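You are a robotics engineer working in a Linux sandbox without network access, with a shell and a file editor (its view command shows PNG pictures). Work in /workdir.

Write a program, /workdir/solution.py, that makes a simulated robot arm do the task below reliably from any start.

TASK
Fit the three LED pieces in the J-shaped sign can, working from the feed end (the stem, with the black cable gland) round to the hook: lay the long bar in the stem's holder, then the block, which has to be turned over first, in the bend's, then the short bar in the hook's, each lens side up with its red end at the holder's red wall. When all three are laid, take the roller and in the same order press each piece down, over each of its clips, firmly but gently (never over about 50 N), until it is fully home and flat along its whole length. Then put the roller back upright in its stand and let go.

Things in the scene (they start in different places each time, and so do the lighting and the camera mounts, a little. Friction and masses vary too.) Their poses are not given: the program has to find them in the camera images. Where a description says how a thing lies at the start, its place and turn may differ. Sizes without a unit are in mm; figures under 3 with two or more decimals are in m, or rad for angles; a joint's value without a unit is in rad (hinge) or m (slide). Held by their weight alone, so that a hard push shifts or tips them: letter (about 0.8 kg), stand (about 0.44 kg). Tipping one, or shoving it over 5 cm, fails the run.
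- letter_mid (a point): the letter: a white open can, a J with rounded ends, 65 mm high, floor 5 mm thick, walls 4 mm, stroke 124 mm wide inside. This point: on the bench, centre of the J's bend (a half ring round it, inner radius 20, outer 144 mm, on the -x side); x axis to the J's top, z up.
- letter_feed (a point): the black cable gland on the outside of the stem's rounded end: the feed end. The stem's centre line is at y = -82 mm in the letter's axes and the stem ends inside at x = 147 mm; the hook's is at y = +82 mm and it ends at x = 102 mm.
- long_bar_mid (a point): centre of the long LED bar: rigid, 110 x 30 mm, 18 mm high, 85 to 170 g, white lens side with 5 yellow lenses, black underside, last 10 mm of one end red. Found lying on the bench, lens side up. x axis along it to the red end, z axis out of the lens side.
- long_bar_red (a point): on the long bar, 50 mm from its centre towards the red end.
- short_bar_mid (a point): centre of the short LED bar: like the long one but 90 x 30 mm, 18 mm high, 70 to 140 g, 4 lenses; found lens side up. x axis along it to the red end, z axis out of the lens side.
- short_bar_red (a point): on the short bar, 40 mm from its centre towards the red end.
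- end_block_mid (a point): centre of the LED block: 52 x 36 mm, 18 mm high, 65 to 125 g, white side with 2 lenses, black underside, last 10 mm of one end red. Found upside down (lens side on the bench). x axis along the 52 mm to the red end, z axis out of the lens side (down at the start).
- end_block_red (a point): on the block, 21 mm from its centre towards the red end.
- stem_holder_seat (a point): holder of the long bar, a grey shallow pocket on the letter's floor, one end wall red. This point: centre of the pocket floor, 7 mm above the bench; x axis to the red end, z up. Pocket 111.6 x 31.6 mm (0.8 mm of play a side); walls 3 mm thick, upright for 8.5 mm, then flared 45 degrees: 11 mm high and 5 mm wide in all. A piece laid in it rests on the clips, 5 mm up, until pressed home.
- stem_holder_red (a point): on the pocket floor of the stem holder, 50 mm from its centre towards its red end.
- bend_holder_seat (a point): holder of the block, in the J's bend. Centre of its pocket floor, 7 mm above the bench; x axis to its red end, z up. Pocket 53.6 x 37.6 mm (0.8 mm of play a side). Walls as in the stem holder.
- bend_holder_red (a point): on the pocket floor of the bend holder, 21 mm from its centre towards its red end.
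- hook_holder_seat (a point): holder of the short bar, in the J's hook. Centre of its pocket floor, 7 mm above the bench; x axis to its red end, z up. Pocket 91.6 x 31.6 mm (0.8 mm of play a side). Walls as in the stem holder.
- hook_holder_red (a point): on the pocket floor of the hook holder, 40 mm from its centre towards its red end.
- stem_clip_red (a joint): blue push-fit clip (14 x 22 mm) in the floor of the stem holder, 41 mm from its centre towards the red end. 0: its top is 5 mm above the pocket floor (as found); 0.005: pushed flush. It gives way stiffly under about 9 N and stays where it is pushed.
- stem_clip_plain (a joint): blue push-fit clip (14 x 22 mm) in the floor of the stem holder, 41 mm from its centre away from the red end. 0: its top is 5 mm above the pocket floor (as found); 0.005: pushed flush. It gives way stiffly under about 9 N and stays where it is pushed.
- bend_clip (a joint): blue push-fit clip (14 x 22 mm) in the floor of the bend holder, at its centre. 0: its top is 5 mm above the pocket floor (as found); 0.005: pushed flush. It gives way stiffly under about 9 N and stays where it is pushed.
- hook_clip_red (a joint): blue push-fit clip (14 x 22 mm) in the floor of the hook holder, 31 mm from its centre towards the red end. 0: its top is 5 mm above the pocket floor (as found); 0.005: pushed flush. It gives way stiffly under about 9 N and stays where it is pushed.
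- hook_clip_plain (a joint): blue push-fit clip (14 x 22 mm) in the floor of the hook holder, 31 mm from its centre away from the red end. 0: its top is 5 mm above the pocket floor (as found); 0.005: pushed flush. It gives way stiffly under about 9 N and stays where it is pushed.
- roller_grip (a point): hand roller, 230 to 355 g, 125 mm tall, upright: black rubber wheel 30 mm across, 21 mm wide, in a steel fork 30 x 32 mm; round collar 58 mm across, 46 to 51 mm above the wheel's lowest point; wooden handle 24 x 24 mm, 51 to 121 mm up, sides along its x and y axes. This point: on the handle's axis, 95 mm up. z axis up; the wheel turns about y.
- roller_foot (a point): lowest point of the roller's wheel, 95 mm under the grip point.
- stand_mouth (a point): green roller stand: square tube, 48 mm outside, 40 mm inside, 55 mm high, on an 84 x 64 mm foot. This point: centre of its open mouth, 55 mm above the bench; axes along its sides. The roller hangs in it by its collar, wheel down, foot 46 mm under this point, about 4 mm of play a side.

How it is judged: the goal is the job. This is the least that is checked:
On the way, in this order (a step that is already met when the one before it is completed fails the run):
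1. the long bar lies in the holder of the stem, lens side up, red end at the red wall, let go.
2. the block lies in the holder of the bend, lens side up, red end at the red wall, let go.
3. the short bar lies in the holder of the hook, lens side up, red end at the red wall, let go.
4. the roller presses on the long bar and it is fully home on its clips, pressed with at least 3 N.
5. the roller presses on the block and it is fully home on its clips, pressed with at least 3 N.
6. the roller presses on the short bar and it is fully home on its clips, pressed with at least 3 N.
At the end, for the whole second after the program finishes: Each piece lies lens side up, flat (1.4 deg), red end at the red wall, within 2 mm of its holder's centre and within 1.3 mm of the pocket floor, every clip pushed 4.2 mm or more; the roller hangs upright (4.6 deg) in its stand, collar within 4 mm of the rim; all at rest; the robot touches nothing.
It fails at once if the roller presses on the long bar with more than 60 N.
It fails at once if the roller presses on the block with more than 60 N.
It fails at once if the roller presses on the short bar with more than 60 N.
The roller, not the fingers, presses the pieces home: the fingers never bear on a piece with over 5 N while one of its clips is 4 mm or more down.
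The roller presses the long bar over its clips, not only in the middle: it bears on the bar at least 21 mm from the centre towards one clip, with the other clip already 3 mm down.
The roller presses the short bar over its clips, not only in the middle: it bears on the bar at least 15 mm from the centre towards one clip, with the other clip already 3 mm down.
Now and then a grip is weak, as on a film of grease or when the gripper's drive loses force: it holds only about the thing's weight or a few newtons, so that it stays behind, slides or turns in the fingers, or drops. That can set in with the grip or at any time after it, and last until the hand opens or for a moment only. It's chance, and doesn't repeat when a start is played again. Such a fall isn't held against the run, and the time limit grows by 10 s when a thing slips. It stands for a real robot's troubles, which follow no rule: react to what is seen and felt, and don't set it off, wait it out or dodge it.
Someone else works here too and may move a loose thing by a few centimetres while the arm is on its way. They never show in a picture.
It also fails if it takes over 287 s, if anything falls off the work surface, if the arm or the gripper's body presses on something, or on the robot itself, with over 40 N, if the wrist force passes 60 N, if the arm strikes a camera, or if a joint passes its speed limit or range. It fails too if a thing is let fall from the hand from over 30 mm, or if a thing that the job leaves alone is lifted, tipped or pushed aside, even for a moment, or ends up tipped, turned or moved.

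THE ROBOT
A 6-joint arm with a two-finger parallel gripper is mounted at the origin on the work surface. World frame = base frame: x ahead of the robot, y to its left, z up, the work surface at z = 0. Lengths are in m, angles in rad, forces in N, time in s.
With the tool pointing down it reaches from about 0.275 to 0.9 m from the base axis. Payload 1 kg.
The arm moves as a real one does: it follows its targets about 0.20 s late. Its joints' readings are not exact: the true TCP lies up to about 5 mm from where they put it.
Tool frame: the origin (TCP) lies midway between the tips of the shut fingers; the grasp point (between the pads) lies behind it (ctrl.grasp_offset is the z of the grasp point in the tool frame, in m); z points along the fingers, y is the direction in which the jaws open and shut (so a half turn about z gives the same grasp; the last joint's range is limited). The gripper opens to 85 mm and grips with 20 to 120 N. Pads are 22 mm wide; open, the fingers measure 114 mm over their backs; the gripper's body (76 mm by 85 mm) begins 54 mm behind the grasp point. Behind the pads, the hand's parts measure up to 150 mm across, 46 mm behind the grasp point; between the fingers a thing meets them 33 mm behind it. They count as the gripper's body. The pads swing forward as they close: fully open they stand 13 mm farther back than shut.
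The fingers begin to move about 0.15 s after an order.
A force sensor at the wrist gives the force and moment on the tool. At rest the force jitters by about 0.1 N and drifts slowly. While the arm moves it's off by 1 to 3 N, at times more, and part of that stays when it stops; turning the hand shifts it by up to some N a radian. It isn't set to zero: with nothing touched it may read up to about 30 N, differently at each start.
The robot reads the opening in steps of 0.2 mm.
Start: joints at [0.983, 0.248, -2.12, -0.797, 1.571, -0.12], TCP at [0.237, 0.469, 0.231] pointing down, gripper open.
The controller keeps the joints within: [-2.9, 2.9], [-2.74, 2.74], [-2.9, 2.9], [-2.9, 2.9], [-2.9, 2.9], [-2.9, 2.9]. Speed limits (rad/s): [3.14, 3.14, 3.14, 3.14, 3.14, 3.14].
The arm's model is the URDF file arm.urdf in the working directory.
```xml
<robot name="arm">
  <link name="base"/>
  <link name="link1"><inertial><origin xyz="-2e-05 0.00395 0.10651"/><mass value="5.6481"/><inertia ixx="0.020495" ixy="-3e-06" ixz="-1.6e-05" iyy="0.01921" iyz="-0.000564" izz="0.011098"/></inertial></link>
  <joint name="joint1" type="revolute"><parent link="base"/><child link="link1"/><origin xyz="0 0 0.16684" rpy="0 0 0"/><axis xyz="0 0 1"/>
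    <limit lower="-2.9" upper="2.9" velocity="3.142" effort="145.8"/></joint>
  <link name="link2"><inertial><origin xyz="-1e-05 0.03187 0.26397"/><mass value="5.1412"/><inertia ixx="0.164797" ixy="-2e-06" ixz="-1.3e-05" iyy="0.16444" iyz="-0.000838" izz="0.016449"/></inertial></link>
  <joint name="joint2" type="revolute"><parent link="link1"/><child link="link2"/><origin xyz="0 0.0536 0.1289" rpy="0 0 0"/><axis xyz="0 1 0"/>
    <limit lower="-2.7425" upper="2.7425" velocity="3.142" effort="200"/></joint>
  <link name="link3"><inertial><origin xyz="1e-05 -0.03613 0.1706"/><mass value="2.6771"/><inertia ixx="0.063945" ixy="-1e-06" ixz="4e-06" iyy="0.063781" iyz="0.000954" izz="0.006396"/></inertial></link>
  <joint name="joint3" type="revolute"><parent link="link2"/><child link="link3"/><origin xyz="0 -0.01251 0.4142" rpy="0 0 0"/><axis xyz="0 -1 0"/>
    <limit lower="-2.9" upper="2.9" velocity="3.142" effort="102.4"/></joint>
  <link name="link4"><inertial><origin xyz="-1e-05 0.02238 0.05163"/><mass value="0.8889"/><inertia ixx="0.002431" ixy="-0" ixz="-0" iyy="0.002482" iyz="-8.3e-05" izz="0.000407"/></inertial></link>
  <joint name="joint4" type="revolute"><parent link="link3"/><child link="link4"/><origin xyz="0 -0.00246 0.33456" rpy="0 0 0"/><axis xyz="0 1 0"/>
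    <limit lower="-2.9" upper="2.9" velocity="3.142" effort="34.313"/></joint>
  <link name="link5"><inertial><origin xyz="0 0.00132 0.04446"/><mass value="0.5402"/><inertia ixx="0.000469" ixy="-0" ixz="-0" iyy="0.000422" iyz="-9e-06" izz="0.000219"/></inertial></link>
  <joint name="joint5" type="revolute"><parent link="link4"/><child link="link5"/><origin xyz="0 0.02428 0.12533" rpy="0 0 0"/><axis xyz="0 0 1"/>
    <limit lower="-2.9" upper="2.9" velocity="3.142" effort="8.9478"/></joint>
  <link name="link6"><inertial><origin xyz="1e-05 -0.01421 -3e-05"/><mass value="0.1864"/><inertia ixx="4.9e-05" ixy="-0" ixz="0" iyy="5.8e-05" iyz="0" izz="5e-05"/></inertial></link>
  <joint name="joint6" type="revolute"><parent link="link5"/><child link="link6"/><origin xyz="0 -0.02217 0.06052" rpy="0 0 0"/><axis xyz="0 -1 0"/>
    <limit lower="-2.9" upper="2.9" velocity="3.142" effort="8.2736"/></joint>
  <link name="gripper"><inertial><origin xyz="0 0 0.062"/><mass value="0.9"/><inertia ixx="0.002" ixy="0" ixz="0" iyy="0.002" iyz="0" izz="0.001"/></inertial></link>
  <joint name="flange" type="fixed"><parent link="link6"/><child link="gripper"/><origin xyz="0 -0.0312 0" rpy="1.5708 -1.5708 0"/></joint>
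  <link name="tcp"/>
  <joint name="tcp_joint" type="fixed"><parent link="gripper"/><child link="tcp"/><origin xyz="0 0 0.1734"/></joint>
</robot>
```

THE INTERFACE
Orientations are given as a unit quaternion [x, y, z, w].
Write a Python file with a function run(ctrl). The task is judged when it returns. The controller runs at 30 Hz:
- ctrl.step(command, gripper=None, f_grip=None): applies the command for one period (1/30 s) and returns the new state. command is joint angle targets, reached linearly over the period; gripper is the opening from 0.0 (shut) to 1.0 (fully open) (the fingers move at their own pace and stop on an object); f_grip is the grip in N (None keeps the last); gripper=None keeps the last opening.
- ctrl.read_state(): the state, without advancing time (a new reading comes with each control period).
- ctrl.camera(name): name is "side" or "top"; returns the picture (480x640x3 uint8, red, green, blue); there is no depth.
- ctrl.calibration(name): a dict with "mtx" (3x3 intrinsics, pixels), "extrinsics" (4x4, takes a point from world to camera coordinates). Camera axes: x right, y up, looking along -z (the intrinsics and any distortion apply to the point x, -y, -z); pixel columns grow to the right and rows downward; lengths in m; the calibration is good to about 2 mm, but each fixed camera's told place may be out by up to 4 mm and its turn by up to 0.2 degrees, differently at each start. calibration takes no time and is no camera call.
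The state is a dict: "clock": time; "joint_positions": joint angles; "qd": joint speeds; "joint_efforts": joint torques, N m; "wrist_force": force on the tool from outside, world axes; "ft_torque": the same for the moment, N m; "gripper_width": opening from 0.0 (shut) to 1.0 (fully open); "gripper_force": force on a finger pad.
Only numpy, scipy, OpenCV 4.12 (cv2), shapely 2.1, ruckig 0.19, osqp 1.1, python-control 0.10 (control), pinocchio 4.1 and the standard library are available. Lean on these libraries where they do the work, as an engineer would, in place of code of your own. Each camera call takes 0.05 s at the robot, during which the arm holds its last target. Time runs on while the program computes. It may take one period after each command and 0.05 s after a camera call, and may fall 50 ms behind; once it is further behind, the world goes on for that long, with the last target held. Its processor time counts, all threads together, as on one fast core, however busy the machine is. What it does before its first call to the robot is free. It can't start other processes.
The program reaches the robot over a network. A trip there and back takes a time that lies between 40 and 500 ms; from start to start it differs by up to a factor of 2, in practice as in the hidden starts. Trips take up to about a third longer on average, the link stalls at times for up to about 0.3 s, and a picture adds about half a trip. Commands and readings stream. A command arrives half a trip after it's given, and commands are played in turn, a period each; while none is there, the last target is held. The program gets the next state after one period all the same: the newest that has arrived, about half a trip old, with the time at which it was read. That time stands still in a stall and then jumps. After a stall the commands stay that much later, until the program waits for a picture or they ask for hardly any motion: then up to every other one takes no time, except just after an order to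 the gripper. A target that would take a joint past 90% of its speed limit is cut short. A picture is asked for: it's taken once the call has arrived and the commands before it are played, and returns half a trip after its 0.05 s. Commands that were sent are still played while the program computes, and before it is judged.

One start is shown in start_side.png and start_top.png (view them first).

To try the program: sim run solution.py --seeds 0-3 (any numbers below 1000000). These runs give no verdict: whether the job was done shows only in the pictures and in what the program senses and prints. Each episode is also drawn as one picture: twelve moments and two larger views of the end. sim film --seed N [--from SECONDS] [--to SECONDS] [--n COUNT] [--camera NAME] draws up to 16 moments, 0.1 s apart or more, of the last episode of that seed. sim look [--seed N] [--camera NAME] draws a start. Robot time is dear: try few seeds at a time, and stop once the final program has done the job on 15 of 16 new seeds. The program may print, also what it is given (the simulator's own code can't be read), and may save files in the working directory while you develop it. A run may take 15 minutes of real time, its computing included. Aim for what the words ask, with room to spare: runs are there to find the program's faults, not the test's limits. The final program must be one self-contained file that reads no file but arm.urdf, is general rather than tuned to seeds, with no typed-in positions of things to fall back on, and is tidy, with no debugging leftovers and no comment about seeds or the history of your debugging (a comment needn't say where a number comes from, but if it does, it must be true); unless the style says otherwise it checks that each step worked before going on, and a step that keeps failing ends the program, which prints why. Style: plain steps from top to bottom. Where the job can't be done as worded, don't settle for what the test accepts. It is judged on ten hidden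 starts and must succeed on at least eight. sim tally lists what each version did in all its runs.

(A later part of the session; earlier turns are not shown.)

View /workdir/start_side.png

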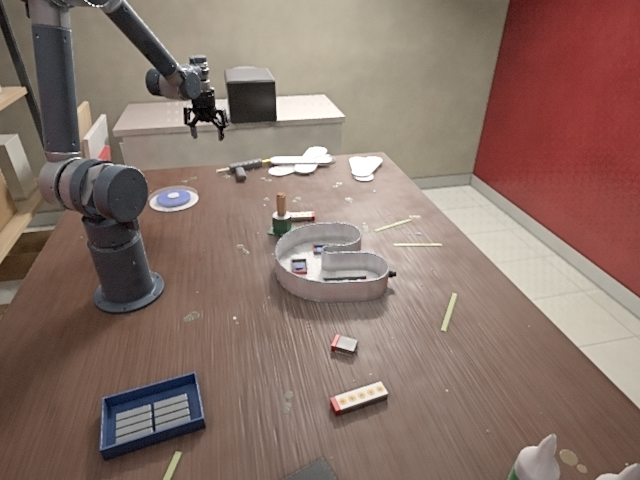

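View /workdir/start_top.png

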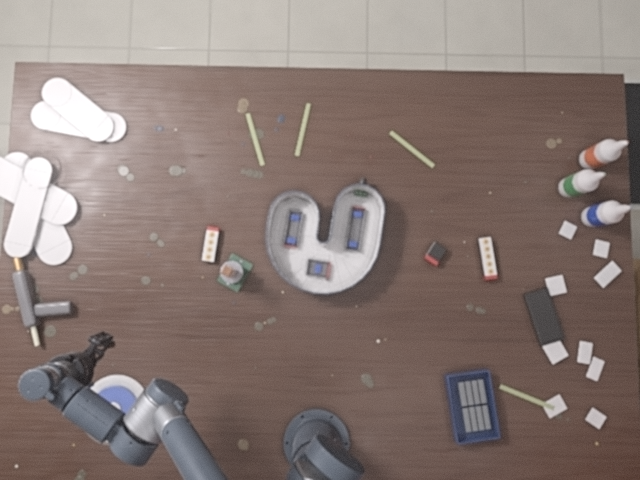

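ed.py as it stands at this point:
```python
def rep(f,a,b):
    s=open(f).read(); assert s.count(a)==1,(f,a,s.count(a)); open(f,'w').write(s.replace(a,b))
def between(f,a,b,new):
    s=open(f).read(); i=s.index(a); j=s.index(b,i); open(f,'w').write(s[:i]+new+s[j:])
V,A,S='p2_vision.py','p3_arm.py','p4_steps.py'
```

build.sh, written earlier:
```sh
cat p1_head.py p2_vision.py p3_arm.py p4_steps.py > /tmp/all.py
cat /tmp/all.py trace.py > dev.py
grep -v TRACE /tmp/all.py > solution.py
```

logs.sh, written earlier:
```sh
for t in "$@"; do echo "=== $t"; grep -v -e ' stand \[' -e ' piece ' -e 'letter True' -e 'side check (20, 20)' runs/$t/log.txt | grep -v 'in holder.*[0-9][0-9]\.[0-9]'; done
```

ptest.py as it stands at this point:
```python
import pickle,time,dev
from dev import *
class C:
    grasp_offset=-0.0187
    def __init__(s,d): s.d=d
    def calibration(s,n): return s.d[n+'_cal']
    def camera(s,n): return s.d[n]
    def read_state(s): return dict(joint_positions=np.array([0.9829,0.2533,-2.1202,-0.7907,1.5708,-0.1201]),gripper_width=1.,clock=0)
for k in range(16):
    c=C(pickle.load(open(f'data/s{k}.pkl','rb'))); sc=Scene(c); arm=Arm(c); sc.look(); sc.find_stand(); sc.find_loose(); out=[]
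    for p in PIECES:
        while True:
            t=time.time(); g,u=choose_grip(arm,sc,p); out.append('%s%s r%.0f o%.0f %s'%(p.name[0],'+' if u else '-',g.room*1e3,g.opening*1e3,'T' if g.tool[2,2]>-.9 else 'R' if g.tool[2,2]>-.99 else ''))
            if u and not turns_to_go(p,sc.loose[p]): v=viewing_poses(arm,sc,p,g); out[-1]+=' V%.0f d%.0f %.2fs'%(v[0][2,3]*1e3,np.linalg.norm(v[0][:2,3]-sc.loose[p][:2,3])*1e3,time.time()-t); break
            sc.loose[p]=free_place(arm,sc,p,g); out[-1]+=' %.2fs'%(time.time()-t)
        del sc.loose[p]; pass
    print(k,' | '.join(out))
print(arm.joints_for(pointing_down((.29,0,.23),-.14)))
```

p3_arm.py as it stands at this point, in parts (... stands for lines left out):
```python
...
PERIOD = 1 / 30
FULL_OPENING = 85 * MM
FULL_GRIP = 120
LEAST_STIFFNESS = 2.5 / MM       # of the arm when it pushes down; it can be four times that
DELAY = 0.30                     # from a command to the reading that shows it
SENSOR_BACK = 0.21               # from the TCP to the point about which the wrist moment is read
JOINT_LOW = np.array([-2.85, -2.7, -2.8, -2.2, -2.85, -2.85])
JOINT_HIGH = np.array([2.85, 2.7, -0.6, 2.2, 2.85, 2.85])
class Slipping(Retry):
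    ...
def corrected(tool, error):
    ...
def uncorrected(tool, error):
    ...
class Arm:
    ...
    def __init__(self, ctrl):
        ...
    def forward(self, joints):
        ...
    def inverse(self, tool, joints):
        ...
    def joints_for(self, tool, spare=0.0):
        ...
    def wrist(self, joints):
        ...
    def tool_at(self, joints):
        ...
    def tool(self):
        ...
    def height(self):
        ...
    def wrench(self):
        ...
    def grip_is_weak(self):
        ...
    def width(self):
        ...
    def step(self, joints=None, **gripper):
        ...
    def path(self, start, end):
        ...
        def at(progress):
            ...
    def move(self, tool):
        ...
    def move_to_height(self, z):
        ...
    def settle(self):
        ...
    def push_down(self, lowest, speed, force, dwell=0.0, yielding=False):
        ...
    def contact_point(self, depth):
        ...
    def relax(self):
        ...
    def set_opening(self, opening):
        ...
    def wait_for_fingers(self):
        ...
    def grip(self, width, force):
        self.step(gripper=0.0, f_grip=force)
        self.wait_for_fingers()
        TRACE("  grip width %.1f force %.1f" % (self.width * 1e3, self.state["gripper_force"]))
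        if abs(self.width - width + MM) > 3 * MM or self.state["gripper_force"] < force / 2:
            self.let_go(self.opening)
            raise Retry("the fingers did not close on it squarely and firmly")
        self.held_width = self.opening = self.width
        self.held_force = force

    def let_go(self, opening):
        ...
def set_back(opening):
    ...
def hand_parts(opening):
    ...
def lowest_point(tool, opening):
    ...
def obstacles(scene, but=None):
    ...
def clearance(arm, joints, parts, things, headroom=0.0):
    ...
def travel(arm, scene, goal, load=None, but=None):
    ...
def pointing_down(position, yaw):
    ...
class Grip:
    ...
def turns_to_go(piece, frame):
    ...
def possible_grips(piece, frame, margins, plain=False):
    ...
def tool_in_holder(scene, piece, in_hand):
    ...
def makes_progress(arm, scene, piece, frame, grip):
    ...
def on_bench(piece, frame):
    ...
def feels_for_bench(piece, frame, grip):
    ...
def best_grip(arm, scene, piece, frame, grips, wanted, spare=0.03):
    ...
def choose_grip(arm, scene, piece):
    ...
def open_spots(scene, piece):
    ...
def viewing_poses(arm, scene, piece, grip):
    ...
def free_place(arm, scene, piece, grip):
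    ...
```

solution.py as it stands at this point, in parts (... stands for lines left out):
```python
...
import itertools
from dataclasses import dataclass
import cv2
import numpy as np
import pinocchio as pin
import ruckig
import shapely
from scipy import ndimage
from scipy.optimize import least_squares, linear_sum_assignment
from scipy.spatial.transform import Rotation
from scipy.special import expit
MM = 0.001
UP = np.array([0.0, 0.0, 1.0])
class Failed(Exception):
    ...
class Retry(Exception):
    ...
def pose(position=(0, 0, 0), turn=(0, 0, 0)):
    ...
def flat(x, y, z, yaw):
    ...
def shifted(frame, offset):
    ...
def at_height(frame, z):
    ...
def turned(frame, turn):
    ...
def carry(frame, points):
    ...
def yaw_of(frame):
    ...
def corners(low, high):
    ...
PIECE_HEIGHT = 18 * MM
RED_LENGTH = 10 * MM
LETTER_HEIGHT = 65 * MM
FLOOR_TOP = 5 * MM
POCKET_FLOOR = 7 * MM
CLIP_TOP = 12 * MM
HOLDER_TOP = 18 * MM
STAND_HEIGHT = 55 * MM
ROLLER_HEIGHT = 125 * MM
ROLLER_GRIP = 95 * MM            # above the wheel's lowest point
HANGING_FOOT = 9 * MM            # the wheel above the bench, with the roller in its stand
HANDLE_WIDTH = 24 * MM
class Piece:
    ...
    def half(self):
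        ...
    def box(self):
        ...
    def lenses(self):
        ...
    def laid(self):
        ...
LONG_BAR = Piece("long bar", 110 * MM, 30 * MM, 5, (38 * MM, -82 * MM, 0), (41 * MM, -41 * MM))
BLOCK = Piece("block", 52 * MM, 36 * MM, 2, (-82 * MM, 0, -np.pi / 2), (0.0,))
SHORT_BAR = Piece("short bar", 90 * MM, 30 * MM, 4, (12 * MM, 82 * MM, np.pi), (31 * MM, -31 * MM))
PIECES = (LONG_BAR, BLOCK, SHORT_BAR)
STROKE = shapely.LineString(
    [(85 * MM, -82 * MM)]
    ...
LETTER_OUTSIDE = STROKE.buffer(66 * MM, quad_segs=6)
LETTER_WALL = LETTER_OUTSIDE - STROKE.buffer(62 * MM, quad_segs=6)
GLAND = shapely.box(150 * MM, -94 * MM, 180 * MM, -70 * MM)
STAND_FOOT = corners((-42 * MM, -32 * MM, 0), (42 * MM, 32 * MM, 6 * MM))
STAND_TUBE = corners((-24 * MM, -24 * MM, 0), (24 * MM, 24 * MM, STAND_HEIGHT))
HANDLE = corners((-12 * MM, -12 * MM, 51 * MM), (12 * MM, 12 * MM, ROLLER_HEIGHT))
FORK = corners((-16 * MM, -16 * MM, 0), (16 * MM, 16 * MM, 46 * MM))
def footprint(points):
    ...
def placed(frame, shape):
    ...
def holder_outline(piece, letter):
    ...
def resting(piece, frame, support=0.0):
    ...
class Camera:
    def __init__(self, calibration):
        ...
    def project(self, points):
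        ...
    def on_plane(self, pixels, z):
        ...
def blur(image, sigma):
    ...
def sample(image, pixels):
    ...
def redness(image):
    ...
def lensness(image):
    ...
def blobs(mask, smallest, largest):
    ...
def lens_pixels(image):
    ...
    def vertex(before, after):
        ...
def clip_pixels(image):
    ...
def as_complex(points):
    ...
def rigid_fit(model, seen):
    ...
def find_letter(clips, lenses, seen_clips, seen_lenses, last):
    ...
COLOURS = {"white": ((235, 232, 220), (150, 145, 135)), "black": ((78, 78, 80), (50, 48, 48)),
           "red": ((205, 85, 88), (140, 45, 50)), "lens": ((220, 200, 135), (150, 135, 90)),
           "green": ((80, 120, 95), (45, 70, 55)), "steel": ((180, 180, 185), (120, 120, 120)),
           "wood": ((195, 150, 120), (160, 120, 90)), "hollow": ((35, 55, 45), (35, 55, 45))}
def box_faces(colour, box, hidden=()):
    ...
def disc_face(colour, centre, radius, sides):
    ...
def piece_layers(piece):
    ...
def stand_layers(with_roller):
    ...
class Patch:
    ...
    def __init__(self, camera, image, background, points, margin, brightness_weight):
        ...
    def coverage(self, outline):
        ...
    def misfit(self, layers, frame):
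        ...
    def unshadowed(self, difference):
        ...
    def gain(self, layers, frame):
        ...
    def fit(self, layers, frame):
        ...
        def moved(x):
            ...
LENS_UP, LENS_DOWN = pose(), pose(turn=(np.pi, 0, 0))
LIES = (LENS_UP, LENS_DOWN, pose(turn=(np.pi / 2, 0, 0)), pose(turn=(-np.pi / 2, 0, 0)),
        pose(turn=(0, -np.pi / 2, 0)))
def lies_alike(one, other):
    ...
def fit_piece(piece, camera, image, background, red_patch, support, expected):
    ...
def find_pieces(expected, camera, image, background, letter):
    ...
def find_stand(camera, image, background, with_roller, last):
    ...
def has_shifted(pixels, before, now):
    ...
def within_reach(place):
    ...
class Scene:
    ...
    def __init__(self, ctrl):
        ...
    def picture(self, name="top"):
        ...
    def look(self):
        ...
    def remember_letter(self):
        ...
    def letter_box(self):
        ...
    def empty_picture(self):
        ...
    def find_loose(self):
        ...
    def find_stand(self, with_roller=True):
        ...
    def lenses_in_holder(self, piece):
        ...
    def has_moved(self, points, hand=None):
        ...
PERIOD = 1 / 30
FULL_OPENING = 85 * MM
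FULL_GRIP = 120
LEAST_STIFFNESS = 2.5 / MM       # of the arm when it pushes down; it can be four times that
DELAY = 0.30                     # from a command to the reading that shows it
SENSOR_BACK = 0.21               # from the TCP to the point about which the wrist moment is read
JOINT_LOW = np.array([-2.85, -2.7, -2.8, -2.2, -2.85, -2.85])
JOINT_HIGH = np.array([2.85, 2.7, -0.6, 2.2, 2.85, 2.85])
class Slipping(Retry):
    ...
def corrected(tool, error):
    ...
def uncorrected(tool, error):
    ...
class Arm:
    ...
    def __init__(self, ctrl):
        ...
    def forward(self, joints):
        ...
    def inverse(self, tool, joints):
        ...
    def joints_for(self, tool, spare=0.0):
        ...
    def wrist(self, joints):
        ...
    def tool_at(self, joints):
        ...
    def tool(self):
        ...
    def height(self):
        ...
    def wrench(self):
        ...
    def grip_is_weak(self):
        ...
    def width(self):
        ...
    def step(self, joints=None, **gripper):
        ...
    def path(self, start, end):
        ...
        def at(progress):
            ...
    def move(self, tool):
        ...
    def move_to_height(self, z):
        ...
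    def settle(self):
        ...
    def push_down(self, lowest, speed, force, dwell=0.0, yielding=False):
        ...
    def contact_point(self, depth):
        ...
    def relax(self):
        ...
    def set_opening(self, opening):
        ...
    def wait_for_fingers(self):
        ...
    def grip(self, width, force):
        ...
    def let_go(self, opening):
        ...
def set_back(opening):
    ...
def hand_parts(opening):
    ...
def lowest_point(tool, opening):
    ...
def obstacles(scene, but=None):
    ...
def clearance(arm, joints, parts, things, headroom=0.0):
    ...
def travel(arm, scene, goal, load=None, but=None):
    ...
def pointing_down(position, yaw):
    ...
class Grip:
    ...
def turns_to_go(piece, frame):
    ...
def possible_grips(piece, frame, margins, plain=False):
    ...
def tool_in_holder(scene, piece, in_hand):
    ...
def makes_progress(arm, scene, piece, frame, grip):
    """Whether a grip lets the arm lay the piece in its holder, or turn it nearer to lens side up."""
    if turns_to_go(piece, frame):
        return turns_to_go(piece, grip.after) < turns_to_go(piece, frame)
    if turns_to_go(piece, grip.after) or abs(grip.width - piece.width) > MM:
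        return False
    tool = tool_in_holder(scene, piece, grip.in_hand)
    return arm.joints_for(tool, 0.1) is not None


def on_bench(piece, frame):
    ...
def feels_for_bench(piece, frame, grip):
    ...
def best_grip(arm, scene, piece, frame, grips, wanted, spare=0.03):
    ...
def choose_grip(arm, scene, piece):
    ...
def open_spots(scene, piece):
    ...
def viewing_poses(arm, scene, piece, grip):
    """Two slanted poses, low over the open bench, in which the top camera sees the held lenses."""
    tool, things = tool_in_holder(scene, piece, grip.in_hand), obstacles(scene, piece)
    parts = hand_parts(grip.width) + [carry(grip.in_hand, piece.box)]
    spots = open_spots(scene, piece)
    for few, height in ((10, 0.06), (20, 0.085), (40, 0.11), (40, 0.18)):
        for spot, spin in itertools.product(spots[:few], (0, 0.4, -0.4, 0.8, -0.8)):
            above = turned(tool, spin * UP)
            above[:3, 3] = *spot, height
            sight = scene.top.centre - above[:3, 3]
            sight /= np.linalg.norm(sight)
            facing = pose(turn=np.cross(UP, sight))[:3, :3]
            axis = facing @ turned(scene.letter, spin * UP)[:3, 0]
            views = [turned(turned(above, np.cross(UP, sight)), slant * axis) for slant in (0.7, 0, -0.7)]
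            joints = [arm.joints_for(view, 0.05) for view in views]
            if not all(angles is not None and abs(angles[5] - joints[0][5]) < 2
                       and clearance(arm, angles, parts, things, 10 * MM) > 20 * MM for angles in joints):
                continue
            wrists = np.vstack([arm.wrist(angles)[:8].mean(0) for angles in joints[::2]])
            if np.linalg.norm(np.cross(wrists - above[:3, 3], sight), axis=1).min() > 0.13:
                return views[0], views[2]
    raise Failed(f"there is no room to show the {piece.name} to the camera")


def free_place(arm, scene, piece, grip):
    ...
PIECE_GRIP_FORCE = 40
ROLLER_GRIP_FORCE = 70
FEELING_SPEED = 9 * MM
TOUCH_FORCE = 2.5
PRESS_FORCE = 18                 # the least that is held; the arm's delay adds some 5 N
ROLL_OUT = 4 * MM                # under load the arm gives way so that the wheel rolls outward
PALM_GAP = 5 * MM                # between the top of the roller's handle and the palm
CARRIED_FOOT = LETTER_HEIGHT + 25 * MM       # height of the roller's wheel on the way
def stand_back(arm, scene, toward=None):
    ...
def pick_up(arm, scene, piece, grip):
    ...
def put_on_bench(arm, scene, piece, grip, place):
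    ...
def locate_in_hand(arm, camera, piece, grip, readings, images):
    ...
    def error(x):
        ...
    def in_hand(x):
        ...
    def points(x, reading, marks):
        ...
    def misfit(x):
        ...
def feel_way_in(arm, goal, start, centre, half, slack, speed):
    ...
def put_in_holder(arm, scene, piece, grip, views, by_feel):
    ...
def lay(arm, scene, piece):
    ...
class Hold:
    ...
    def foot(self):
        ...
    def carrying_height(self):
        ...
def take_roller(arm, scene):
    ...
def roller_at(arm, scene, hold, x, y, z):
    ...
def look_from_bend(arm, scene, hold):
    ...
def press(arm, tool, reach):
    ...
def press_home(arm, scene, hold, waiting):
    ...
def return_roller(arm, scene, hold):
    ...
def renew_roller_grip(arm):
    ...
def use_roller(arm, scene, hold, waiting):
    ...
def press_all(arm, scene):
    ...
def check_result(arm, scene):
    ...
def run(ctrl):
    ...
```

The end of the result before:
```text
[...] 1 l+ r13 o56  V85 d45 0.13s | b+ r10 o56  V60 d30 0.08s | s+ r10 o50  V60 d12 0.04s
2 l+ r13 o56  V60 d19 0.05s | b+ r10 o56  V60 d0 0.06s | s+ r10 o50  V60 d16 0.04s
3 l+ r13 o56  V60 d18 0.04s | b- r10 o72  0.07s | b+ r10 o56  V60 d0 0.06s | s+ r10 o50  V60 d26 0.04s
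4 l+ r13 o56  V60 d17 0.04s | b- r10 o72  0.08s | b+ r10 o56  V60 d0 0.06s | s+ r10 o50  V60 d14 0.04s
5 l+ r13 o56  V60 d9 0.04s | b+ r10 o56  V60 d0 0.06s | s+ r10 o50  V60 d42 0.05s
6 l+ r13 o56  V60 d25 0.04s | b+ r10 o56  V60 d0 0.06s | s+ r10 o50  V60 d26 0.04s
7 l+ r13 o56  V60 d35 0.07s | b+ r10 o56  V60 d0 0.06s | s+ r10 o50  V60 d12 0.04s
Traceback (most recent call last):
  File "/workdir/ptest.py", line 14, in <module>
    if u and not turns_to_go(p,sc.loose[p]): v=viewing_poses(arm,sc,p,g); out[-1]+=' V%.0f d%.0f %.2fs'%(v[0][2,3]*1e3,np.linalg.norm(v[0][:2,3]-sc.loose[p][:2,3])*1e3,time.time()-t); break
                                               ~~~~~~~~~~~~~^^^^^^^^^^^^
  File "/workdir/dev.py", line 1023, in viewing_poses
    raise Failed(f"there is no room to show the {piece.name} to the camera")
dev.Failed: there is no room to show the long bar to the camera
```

```bash
cd /workdir; wc -l p*.py; cat > /tmp/d.py <<'E'
exec(open('ptest.py').read().split("for k in range")[0])
c=C(pickle.load(open('data/s8.pkl','rb'))); scene=Scene(c); arm=Arm(c); scene.look(); scene.find_stand(); scene.find_loose()
piece=LONG_BAR; grip,u=choose_grip(arm,scene,piece)
tool, things = tool_in_holder(scene, piece, grip.in_hand), obstacles(scene, piece)
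print(arm.joints_for(tool).round(2))
parts = hand_parts(grip.width) + [carry(grip.in_hand, piece.box)]
dev.JOINT_LOW[:]=-4; dev.JOINT_HIGH[:]=4
for spot in open_spots(scene,piece)[::6]:
  for spin in (0,.4,.8):
    above = turned(tool, spin * UP); above[:3, 3] = *spot, .085
    sight = scene.top.centre - above[:3, 3]; sight /= np.linalg.norm(sight)
    axis = pose(turn=np.cross(UP, sight))[:3, :3] @ turned(scene.letter, spin * UP)[:3, 0]
    views = [turned(turned(above, np.cross(UP, sight)), slant * axis) for slant in (0.7, -0.7)]
    J=[arm.joints_for(v) for v in views]
    print(spot.round(2),spin,[None if j is None else (j[2:].round(1).tolist(),round(clearance(arm,j,parts,things,.01),3),round(np.linalg.norm(np.cross(arm.wrist(j)[:8].mean(0)-above[:3,3],sight)),3)) for j in J])
E
python /tmp/d.py 2>&1 | sed 's/np.float64//g'
```

```text
  152 p1_head.py
  431 p2_vision.py
  461 p3_arm.py
  435 p4_steps.py
   10 probe.py
   18 ptest.py
 1507 total
Traceback (most recent call last):
  File "/tmp/d.py", line 1, in <module>
    exec(open('ptest.py').read().split("for k in range")[0])
    ~~~~^^^^^^^^^^^^^^^^^^^^^^^^^^^^^^^^^^^^^^^^^^^^^^^^^^^^
  File "<string>", line 1, in <module>
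ModuleNotFoundError: No module named 'dev'
```

```bash
cd /workdir; PYTHONPATH=. python /tmp/d.py 2>&1 | sed 's/np.float64//g'
```

```text
Traceback (most recent call last):
  File "/tmp/d.py", line 1, in <module>
    exec(open('ptest.py').read().split("for k in range")[0])
    ~~~~^^^^^^^^^^^^^^^^^^^^^^^^^^^^^^^^^^^^^^^^^^^^^^^^^^^^
  File "<string>", line 1, in <module>
  File "/workdir/dev.py", line 10, in <module>
    import cv2
ModuleNotFoundError: No module named 'cv2'
```

```bash
cd /workdir; cp /tmp/d.py d.py; python d.py 2>&1 | sed 's/np.float64//g'
```

```text
[-0.28  0.86 -1.97 -1.26  1.57  2.7 ]
[0.38 0.23] 0 [([-2.6, -1.6, 2.4, 2.9], 0.12, (0.225)), ([-2.3, -1.0, 1.1, -2.6], 0.148, (0.158))]
[0.38 0.23] 0.4 [([-2.4, -0.9, 2.3, 2.4], 0.122, (0.164)), ([-2.5, -1.6, 1.0, -3.0], 0.165, (0.21))]
[0.38 0.23] 0.8 [([-2.2, -0.5, 2.1, 2.0], 0.119, (0.11)), ([-2.6, -2.4, 1.0, 2.8], 0.149, (0.25))]
[0.43 0.26] 0 [([-2.4, -1.6, 2.4, 3.0], 0.102, (0.235)), ([-2.2, -1.0, 1.1, -2.6], 0.162, (0.159))]
[0.43 0.26] 0.4 [([-2.2, -0.9, 2.3, 2.4], 0.121, (0.172)), ([-2.3, -1.6, 1.0, -3.0], 0.164, (0.211))]
[0.43 0.26] 0.8 [([-2.0, -0.5, 2.2, 2.1], 0.119, (0.114)), ([-2.4, -2.2, 1.0, 2.8], 0.142, (0.251))]
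[0.39 0.31] 0 [([-2.5, -1.8, 2.5, 3.1], 0.15, (0.25)), ([-2.1, -0.9, 1.1, -2.5], 0.219, (0.146))]
[0.39 0.31] 0.4 [([-2.3, -1.1, 2.4, 2.6], 0.15, (0.186)), ([-2.3, -1.4, 1.0, -2.9], 0.225, (0.197))]
[0.39 0.31] 0.8 [([-2.1, -0.6, 2.3, 2.1], 0.179, (0.124)), ([-2.4, -2.1, 1.0, 2.9], 0.179, (0.241))]
[0.38 0.33] 0 [([-2.5, -2.0, 2.5, -3.1], 0.176, (0.257)), ([-2.1, -0.9, 1.2, -2.5], 0.247, (0.139))]
[0.38 0.33] 0.4 [([-2.3, -1.2, 2.4, 2.6], 0.177, (0.194)), ([-2.3, -1.4, 1.1, -2.9], 0.255, (0.191))]
[0.38 0.33] 0.8 [([-2.1, -0.6, 2.3, 2.2], 0.185, (0.13)), ([-2.4, -2.0, 1.1, 3.0], 0.209, (0.236))]
[0.29 0.33] 0 [([-2.7, -2.3, 2.5, -3.0], 0.215, (0.261)), ([-2.2, -0.8, 1.2, -2.4], 0.277, (0.127))]
[0.29 0.33] 0.4 [([-2.5, -1.3, 2.5, 2.7], 0.217, (0.198)), ([-2.4, -1.3, 1.1, -2.7], 0.297, (0.177))]
[0.29 0.33] 0.8 [([-2.3, -0.7, 2.3, 2.2], 0.217, (0.134)), ([-2.6, -2.0, 1.1, 3.1], 0.256, (0.224))]
[0.4  0.39] 0 [([-2.3, -2.1, 2.5, -2.9], 0.197, (0.271)), ([-1.9, -0.8, 1.2, -2.4], 0.304, (0.133))]
[0.4  0.39] 0.4 [([-2.2, -1.3, 2.5, 2.8], 0.215, (0.211)), ([-2.1, -1.3, 1.1, -2.8], 0.274, (0.184))]
[0.4  0.39] 0.8 [([-2.0, -0.7, 2.4, 2.3], 0.237, (0.143)), ([-2.2, -1.8, 1.1, 3.0], 0.256, (0.231))]
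[0.37 0.42] 0 [([-2.3, -2.2, 2.5, -2.8], 0.215, (0.277)), ([-1.9, -0.8, 1.2, -2.4], 0.332, (0.126))]
[0.37 0.42] 0.4 [([-2.2, -1.4, 2.5, 2.8], 0.218, (0.221)), ([-2.1, -1.2, 1.1, -2.7], 0.305, (0.177))]
[0.37 0.42] 0.8 [([-2.0, -0.8, 2.4, 2.3], 0.263, (0.15)), ([-2.2, -1.8, 1.1, 3.1], 0.287, (0.225))]
```

```bash
cd /workdir; python - <<'E'
from ed import *
rep(A,'''    tool = tool_in_holder(scene, piece, grip.in_hand)
    return arm.joints_for(tool, 0.1) is not None''','''    joints = arm.joints_for(tool_in_holder(scene, piece, grip.in_hand))
    return joints is not None and abs(joints[5]) < 2.2      # leaves room to turn it for the camera''')
rep(A,'''abs(angles[5] - joints[0][5]) < 2
                       and clearance(arm, angles, parts, things, 10 * MM) > 20 * MM for angles in joints):''','''clearance(arm, angles, parts, things, 10 * MM) > 20 * MM
                       for angles in joints) or abs(joints[0][5] - joints[2][5]) > 2:''')
E
sh build.sh; OMP_NUM_THREADS=1 OPENBLAS_NUM_THREADS=1 python ptest.py | sed 's/b+ r10 o72 T[^|]*| //g' | tail -9;  rm -rf runs/*; sim run dev.py --seeds 5-8; sh logs.sh $(ls runs) | grep -v -e contact -e 'grip width' -e ' dz ' -e '##'
```

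```text
8 l+ r13 o56  V60 d15 0.04s | b+ r10 o56  V60 d0 0.06s | s+ r10 o50  V60 d15 0.04s
9 l- r13 o56  0.09s | l+ r13 o56  V60 d0 0.04s | b+ r10 o56  V60 d0 0.06s | s+ r10 o50  V60 d33 0.04s
10 l+ r13 o56  V60 d13 0.04s | b+ r10 o56  V60 d0 0.06s | s+ r10 o50  V60 d5 0.04s
11 l+ r13 o56  V60 d78 0.05s | b+ r10 o56  V60 d0 0.06s | s+ r10 o50  V60 d42 0.04s
12 l+ r13 o56  V60 d40 0.05s | b+ r10 o56  V60 d0 0.07s | s+ r10 o50  V60 d15 0.04s
13 l+ r12 o56  V60 d302 0.06s | b+ r10 o56  V60 d0 0.06s | s+ r10 o50  V60 d20 0.04s
14 l+ r13 o56  V60 d15 0.04s | b+ r10 o56  V60 d0 0.07s | s- r10 o50  0.07s | s+ r10 o50  V60 d0 0.04s
15 l- r13 o56  0.08s | l+ r13 o56  V60 d0 0.04s | b+ r10 o56  V60 d0 0.07s | s+ r10 o50  V60 d123 0.04s
[-0.21866834 -0.37178979 -2.67968476 -0.73709893  1.57079266 -0.07867201]
seed 5: ran (186.2 s, 4.3 s of it while the program computed)
  peaks (forces smoothed over 0.04 s; joint_speed as a share of its limit): {'wrist_N': 23.94, 'joint_speed': 0.62}
  printed:
    tag 57117
    23.5 The long bar lies in its holder.
    61.0 Laying the block: it is no longer where it was seen.
    88.5 The block lies in its holder.
    112.8 The short bar lies in its holder.
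    148.8 The long bar is pressed home.
    154.0 The block is pressed home.
    169.0 The short bar is pressed home.
    184.3 Done: the pieces are home and the roller is back in its stand.
seed 6: ran (183.54 s, 3.39 s of it while the program computed)
  peaks (forces smoothed over 0.04 s; joint_speed as a share of its limit): {'wrist_N': 24.38, 'joint_speed': 0.58}
  printed:
    tag 96704
    25.6 The long bar lies in its holder.
    85.1 The block lies in its holder.
    111.9 The short bar lies in its holder.
    146.2 The long bar is pressed home.
    151.7 The block is pressed home.
    166.0 The short bar is pressed home.
    181.7 Done: the pieces are home and the roller is back in its stand.
seed 7: ran (183.47 s, 3.57 s of it while the program computed)
  peaks (forces smoothed over 0.04 s; joint_speed as a share of its limit): {'wrist_N': 22.19, 'joint_speed': 0.58}
  printed:
    tag 68251
    26.6 The long bar lies in its holder.
    85.1 The block lies in its holder.
    110.5 The short bar lies in its holder.
    144.9 The long bar is pressed home.
    150.0 The block is pressed home.
    164.8 The short bar is pressed home.
    181.5 Done: the pieces are home and the roller is back in its stand.
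seed 8: ran (176.03 s, 4.93 s of it while the program computed)
  peaks (forces smoothed over 0.04 s; joint_speed as a share of its limit): {'wrist_N': 24.54, 'joint_speed': 0.65}; upsets: ['long_bar was moved 16 mm at 2.3 s']
  printed:
    tag 64726
    3.9 Laying the long bar: it is no longer where it was seen.
    31.1 The long bar lies in its holder.
    75.3 Laying the block: it slipped out of the fingers.
    122.2 The block lies in its holder.
    146.2 The short bar lies in its holder.
    165.6 Pressing: the roller has slid in the fingers.
    174.7 Stopped: the roller could not be gripped afresh.
seed 5 drawn, picture: /workdir/pics/film_29_5.png
seed 6 drawn, picture: /workdir/pics/film_29_6.png
seed 7 drawn, picture: /workdir/pics/film_29_7.png
seed 8 drawn, picture: /workdir/pics/film_29_8.png
4 run
=== 57117
   0.0 grip long bar True room 13.0 open 56 [-0. -0. -1.] [ 0.42  0.88 -2.   -1.32  1.57  1.32]
  13.3   show [2, 3] [0. 0. 0. 0. 0. 0. 0.] [0. 3. 0.]
  13.3   fit [ 1.8 -1.  -2.2  0.7 -0.4  1.1  0.3] res [-0.14  0.03  0.14 -0.01 -0.19 -0.03  0.08  0.07  0.13 -0.09]
  13.3   error [ 1.8 -1.  -0.3 -2.2  0.7] sd [2.8 1.9 3.4 2.9]
  20.2   feel 1.24 at [-0.1  0.5] caught [-0.34 -1.97]
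  23.5 in holder long bar [[-0.8, -0.1, -0.3, -0.3, -0.0], [0.7, 0.9, 0.9, 1.2, 1.5]]
  23.5 grip block True room 10.0 open 72 [-0.39  0.59 -0.71] [-0.8   0.88 -1.6  -0.13  1.71  0.14]
  36.7   put down, expected 13.5
  40.3 grip block True room 10.0 open 72 [ 0.3   0.64 -0.71] [-1.06  0.79 -2.04 -0.74  2.18  0.78]
  54.4   put down, expected 10.5
  57.9 grip block True room 10.0 open 56 [ 0.  0. -1.] [-0.78  0.85 -2.29 -1.57  1.57  2.79]
  61.0 side check (16, 27) 0.55
  63.6 grip block True room 10.0 open 56 [ 0.  0. -1.] [-0.78  0.85 -2.29 -1.57  1.57  2.79]
  66.5 side check (16, 27) 0.55
  78.6   show [2, 1] [0. 0. 0. 0. 0. 0. 0.] [-1.5  1.5  0. ]
  78.6   fit [-0.1 -2.1  2.   0.3  1.9  0.6  1.2] res [-0.02 -0.22  0.24 -0.01  0.02  0.09]
  78.6   error [ 1.7 -3.1 -0.5 -0.2  1. ] sd [1.1 1.6 2.6 2.9]
  85.2   feel 1.27 at [0.6 0.1] caught [-0.79 -2.26]
  88.5 in holder block [[0.2, 1.0], [-0.3, -0.3]]
  88.5 grip short bar True room 10.0 open 50 [-0.  0. -1.] [-0.68  0.98 -1.66 -1.06  1.57  0.96]
 102.8   show [2, 2] [0. 0. 0. 0. 0. 0. 0.] [1.5 0.  0. ]
 102.8   fit [-0.7 -0.7 -0.2  0.3 -0.6  0.4 -2.9] res [ 0.24 -0.04  0.04 -0.09  0.05  0.1  -0.21  0.13]
 102.8   error [ 1.  -3.8 -0.1 -0.5  1.2] sd [1.2 1.7 2.5 2.9]
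 109.5   feel 0.95 at [-0.2 -0.4] caught [ 2.16 -2.79]
 112.8 in holder short bar [[0.8, 1.0, 1.7, 1.5], [0.1, 0.4, 0.5, 0.8]]
 132.3   press -0.09 [ 6.8 -1.3]
 137.8   press 0.81 [ 7.7 -1.4]
 142.9   press 0.3 [ 6.5 -1.2]
 148.3   press 0.34 [ 7.3 -1.2]
 153.5   press 0.12 [ 6.9 -1.1]
 158.6   press 1.44 [ 7.2 -0.9]
 163.5   press 0.34 [ 7.4 -1. ]
 168.5   press 0.25 [ 6.9 -0.9]
 180.8   feel 0.87 at [0.8 0.1] caught [ 1.14 -0.72]
 184.3 in holder long bar [[-0.4, -0.2, -0.3, -0.6, -0.1], [0.9, 0.8, 1.4, 1.5, 1.7]]
 184.3 in holder block [[0.4, 1.4], [-0.0, 0.1]]
 184.3 in holder short bar [[0.8, 1.0, 1.4, 1.5], [0.6, 0.6, 0.8, 0.9]]
=== 64726
   0.0 grip long bar True room 13.0 open 56 [-0.  0. -1.] [ 0.39  0.86 -2.43 -1.72  1.57  2.14]
   3.9 side check (22, 18) 0.94
   6.3 grip long bar True room 13.0 open 56 [-0.  0. -1.] [ 0.4   0.86 -2.39 -1.68  1.57  2.15]
  20.4   show [3, 3] [0. 0. 0. 0. 0. 0. 0.] [-4.5 -1.5  0. ]
  20.4   fit [ 2.8  2.4 -1.8  0.9 -0.4  1.3 -1.2] res [-0.22 -0.17  0.04  0.33  0.15 -0.13 -0.16 -0.22 -0.03  0.15  0.21  0.03]
  20.4   error [ 2.8  2.4 -0.6 -1.8  0.9] sd [1.6 1.4 3.5 2.9]
  27.7   feel 0.50 at [0.2 0.2] caught [ 0.33 -0.1 ]
  31.1 in holder long bar [[0.6, 0.8, 1.2, 1.3, 1.8], [0.1, 0.1, 0.4, 0.4, 0.8]]
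  31.1 grip block False room 10.0 open 72 [ 0. -0. -1.] [ 0.51  0.99 -1.65 -1.06  1.57  0.18]
  45.3   put down, expected 5.0
  48.7 grip block True room 10.0 open 72 [-0.66 -0.25 -0.71] [ 0.47  1.16 -0.91  0.28  1.65  0.08]
  62.1   put down, expected 13.5
  65.9 grip block True room 10.0 open 72 [-0.55  0.44 -0.71] [ 0.29  0.98 -1.49 -0.38  2.19  0.8 ]
  74.7 !! weak grip 3.2
  75.3 !! weak over 0.0
  77.5 grip block True room 10.0 open 72 [-0.57  0.41 -0.71] [ 0.3   0.99 -1.45 -0.32  2.17  0.75]
  92.3   put down, expected 10.5
  96.1 grip block True room 10.0 open 56 [-0.  0. -1.] [ 0.5   0.93 -1.8  -1.17  1.57  2.7 ]
 110.8   show [2, 2] [0. 0. 0. 0. 0. 0. 0.] [-1.5 -1.5  0. ]
 110.8   fit [ 0.6  0.2 -0.3 -0.   0.1  0.7  3. ] res [-0.01  0.09  0.02  0.05 -0.15 -0.05  0.14 -0.15]
 110.8   error [ 3.4  2.6 -0.1 -2.1  0.8] sd [1.2 1.6 3.2 2.9]
 119.0   feel -0.50 at [-0.2  0.2] caught [ 0.16 -1.14]
 122.2 in holder block [[-0.4, 0.8], [0.6, 0.8]]
 122.2 grip short bar True room 10.0 open 50 [-0. -0. -1.] [-0.83  0.85 -2.25 -1.53  1.57  0.14]
 135.5   show [2, 2] [0. 0. 0. 0. 0. 0. 0.] [1.5 0.  0. ]
 135.5   fit [-0.7  0.3 -1.5  0.3 -0.4  1.1  0.8] res [ 0.18 -0.   -0.06 -0.08  0.16  0.01 -0.21  0.09]
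 135.5   error [ 2.7  3.  -0.5 -3.5  1.1] sd [1.  1.9 2.3 2.9]
 142.8   feel 0.01 at [0.5 0.1] caught [0.16 1.43]
 146.2 in holder short bar [[-1.0, -0.6, 0.1, 0.2], [-0.1, -0.1, 0.3, 0.4]]
 165.6   press -10.15 [ 6.2 -0.2]
=== 68251
   0.0 grip long bar True room 13.0 open 56 [ 0. -0. -1.] [-0.78  0.91 -1.9  -1.24  1.57 -1.91]
  15.8   show [3, 2] [0. 0. 0. 0. 0. 0. 0.] [1.5 6.  0. ]
  15.8   fit [-2.2 -1.7 -2.5  0.7 -0.1  0.8  0.4] res [-0.   -0.17 -0.18  0.13  0.26 -0.01 -0.31 -0.01  0.23  0.07]
  15.8   error [-2.2 -1.7 -0.2 -2.5  0.7] sd [1.7 2.  3.4 2.9]
  23.2   feel 1.27 at [ 1.1 -0.1] caught [-0.99  0.11]
  26.6 in holder long bar [[-1.7, -0.9, -1.1, -1.4, -0.5], [-0.7, -0.4, -0.3, -0.2, -0.3]]
  26.6 grip block True room 10.0 open 72 [ 0.32 -0.63 -0.71] [ 0.76  0.98 -1.75 -0.88  0.83 -1.16]
  39.7   put down, expected 13.5
  43.0 grip block True room 10.0 open 72 [ 0.31 -0.64 -0.71] [ 0.75  0.97 -1.76 -0.87  0.83 -1.16]
  57.5   put down, expected 10.5
  60.9 grip block True room 10.0 open 56 [ 0. -0. -1.] [ 0.5   0.9  -1.94 -1.27  1.57  0.04]
  74.8   show [2, 2] [0. 0. 0. 0. 0. 0. 0.] [-1.5 -6.   0. ]
  74.8   fit [  1.9   3.   -3.9  -0.1   1.5   0.5 -10.5] res [ 0.02 -0.14 -0.11 -0.02 -0.32  0.03  0.3   0.09]
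  74.8   error [-0.3  1.3 -0.2 -6.4  0.6] sd [0.6 1.3 1.5 2.9]
  81.9   feel -0.35 at [ 0.2 -0.3] caught [0.45 0.24]
  85.1 in holder block [[-1.0, -0.0], [0.1, 0.3]]
  85.1 grip short bar True room 10.0 open 50 [ 0.  0. -1.] [ 0.74  0.88 -2.04 -1.34  1.57 -1.27]
  99.8   show [2, 2] [0. 0. 0. 0. 0. 0. 0.] [ 1.5 -1.5  0. ]
  99.8   fit [-0.5  1.   0.  -0.2 -0.1  0.7 -5.3] res [-0.12 -0.01  0.08  0.09 -0.1  -0.01  0.02 -0.01]
  99.8   error [-0.8  2.3 -0.3 -6.4  0.4] sd [0.9 1.  1.5 2.9]
 107.1   feel -0.13 at [0.5 0. ] caught [-0.79 -1.19]
 110.5 in holder short bar [[-0.7, -0.3, -0.0, 0.2], [-0.6, -0.5, -0.6, -0.6]]
 128.7   press -0.03 [ 6.6 -1.3]
 134.2   press 0.7 [ 7.6 -1.6]
 139.1   press 0.27 [ 5.1 -1. ]
 144.4   press 0.33 [ 6.8 -1.3]
 149.6   press 0.12 [ 5.9 -1. ]
 154.3   press 1.35 [ 6.2 -0.8]
 159.2   press 0.34 [ 5.9 -0.8]
 164.3   press 0.23 [ 6.6 -1. ]
 178.2   feel 0.69 at [ 0.7 -0.2] caught [ 0.1  -0.53]
 181.5 in holder long bar [[-1.5, -0.8, -1.4, -1.0, -0.9], [-0.3, -0.2, 0.1, 0.1, 0.2]]
 181.5 in holder block [[-1.2, -0.1], [0.5, 0.7]]
 181.5 in holder short bar [[-0.4, -0.1, -0.5, 0.0], [-0.1, -0.4, -0.1, -0.2]]
=== 96704
   0.0 grip long bar True room 13.0 open 56 [ 0.  0. -1.] [-0.63  0.96 -1.73 -1.11  1.57 -2.54]
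  15.1   show [3, 3] [0. 0. 0. 0. 0. 0. 0.] [-1.5  4.5  0. ]
  15.1   fit [ 0.6 -2.6 -1.2  0.2 -0.2  0.7  2.4] res [ 0.   -0.03 -0.06  0.04  0.13 -0.12 -0.08 -0.01  0.    0.07  0.02  0.05]
  15.1   error [ 0.6 -2.6 -0.1 -1.2  0.2] sd [1.5 1.9 3.4 2.9]
  22.3   feel 1.27 at [ 1.3 -0.1] caught [-0.95 -0.06]
  25.6 in holder long bar [[-1.8, -1.6, -1.4, -1.3, -1.1], [-0.5, -0.4, -0.4, -0.4, -0.5]]
  25.6 grip block True room 10.0 open 72 [-0.19 -0.68 -0.71] [ 0.65  0.84 -1.77 -0.37  1.13 -0.49]
  39.5   put down, expected 13.5
  43.0 grip block True room 10.0 open 72 [-0.51  0.49 -0.71] [ 0.28  0.8  -2.14 -0.91  2.23  0.89]
  52.0 !! weak grip 18.2
  57.5   put down, expected 10.5
  57.6 !! weak over 16.4
  60.9 grip block True room 10.0 open 56 [ 0. -0. -1.] [ 0.59  0.85 -2.31 -1.59  1.57 -0.22]
  74.9   show [2, 2] [0. 0. 0. 0. 0. 0. 0.] [-1.5 -6.   0. ]
  74.9   fit [ 2.1  3.4 -4.8 -0.3  1.3  0.8 -3. ] res [-0.1  -0.05  0.04  0.06 -0.18 -0.09  0.12  0.03]
  74.9   error [ 2.7  0.8 -0.5 -6.  -0.1] sd [0.7 1.1 1.7 2.9]
  81.6   feel -0.00 at [ 0.1 -0.2] caught [-0.47  0.1 ]
  85.1 in holder block [[-1.1, -0.1], [-0.0, -0.0]]
  85.1 grip short bar True room 10.0 open 50 [ 0.  0. -1.] [ 0.57  0.96 -1.72 -1.11  1.57 -2.16]
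 101.1   show [2, 2] [0. 0. 0. 0. 0. 0. 0.] [1.5 0.  0. ]
 101.1   fit [-0.4  0.4  0.1  0.1  0.4  0.5  2. ] res [ 0.01  0.   -0.01  0.13 -0.02 -0.1  -0.02  0.01]
 101.1   error [ 2.3  1.2 -0.1 -5.9 -0. ] sd [1.  1.  1.7 2.9]
 108.6   feel -0.66 at [ 0.5 -0.1] caught [-0.06 -0.62]
 111.9 in holder short bar [[-0.5, -0.2, -0.0, 0.2], [-0.5, -0.6, -0.6, -0.4]]
 130.1   press -0.1 [ 6.3 -0.5]
 135.6   press 0.69 [ 7.8 -0.6]
 140.7   press 0.29 [ 6.6 -0.6]
 145.8   press 0.34 [ 7.  -0.6]
 151.2   press 0.13 [ 6.9 -0.3]
 155.9   press 1.42 [6.2 0.1]
 160.6   press 0.36 [ 6.1 -0.1]
 165.5   press 0.26 [ 6.6 -0.1]
 178.5   feel 0.77 at [ 0.3 -0.3] caught [ 0.33 -1.98]
 181.7 in holder long bar [[-1.7, -1.7, -1.5, -1.6, -1.5], [-0.2, -0.4, 0.0, -0.2, -0.1]]
 181.7 in holder block [[-1.5, -0.6], [0.4, 0.5]]
 181.7 in holder short bar [[-0.4, 0.1, -0.1, -0.1], [-0.2, -0.3, 0.0, -0.2]]
```

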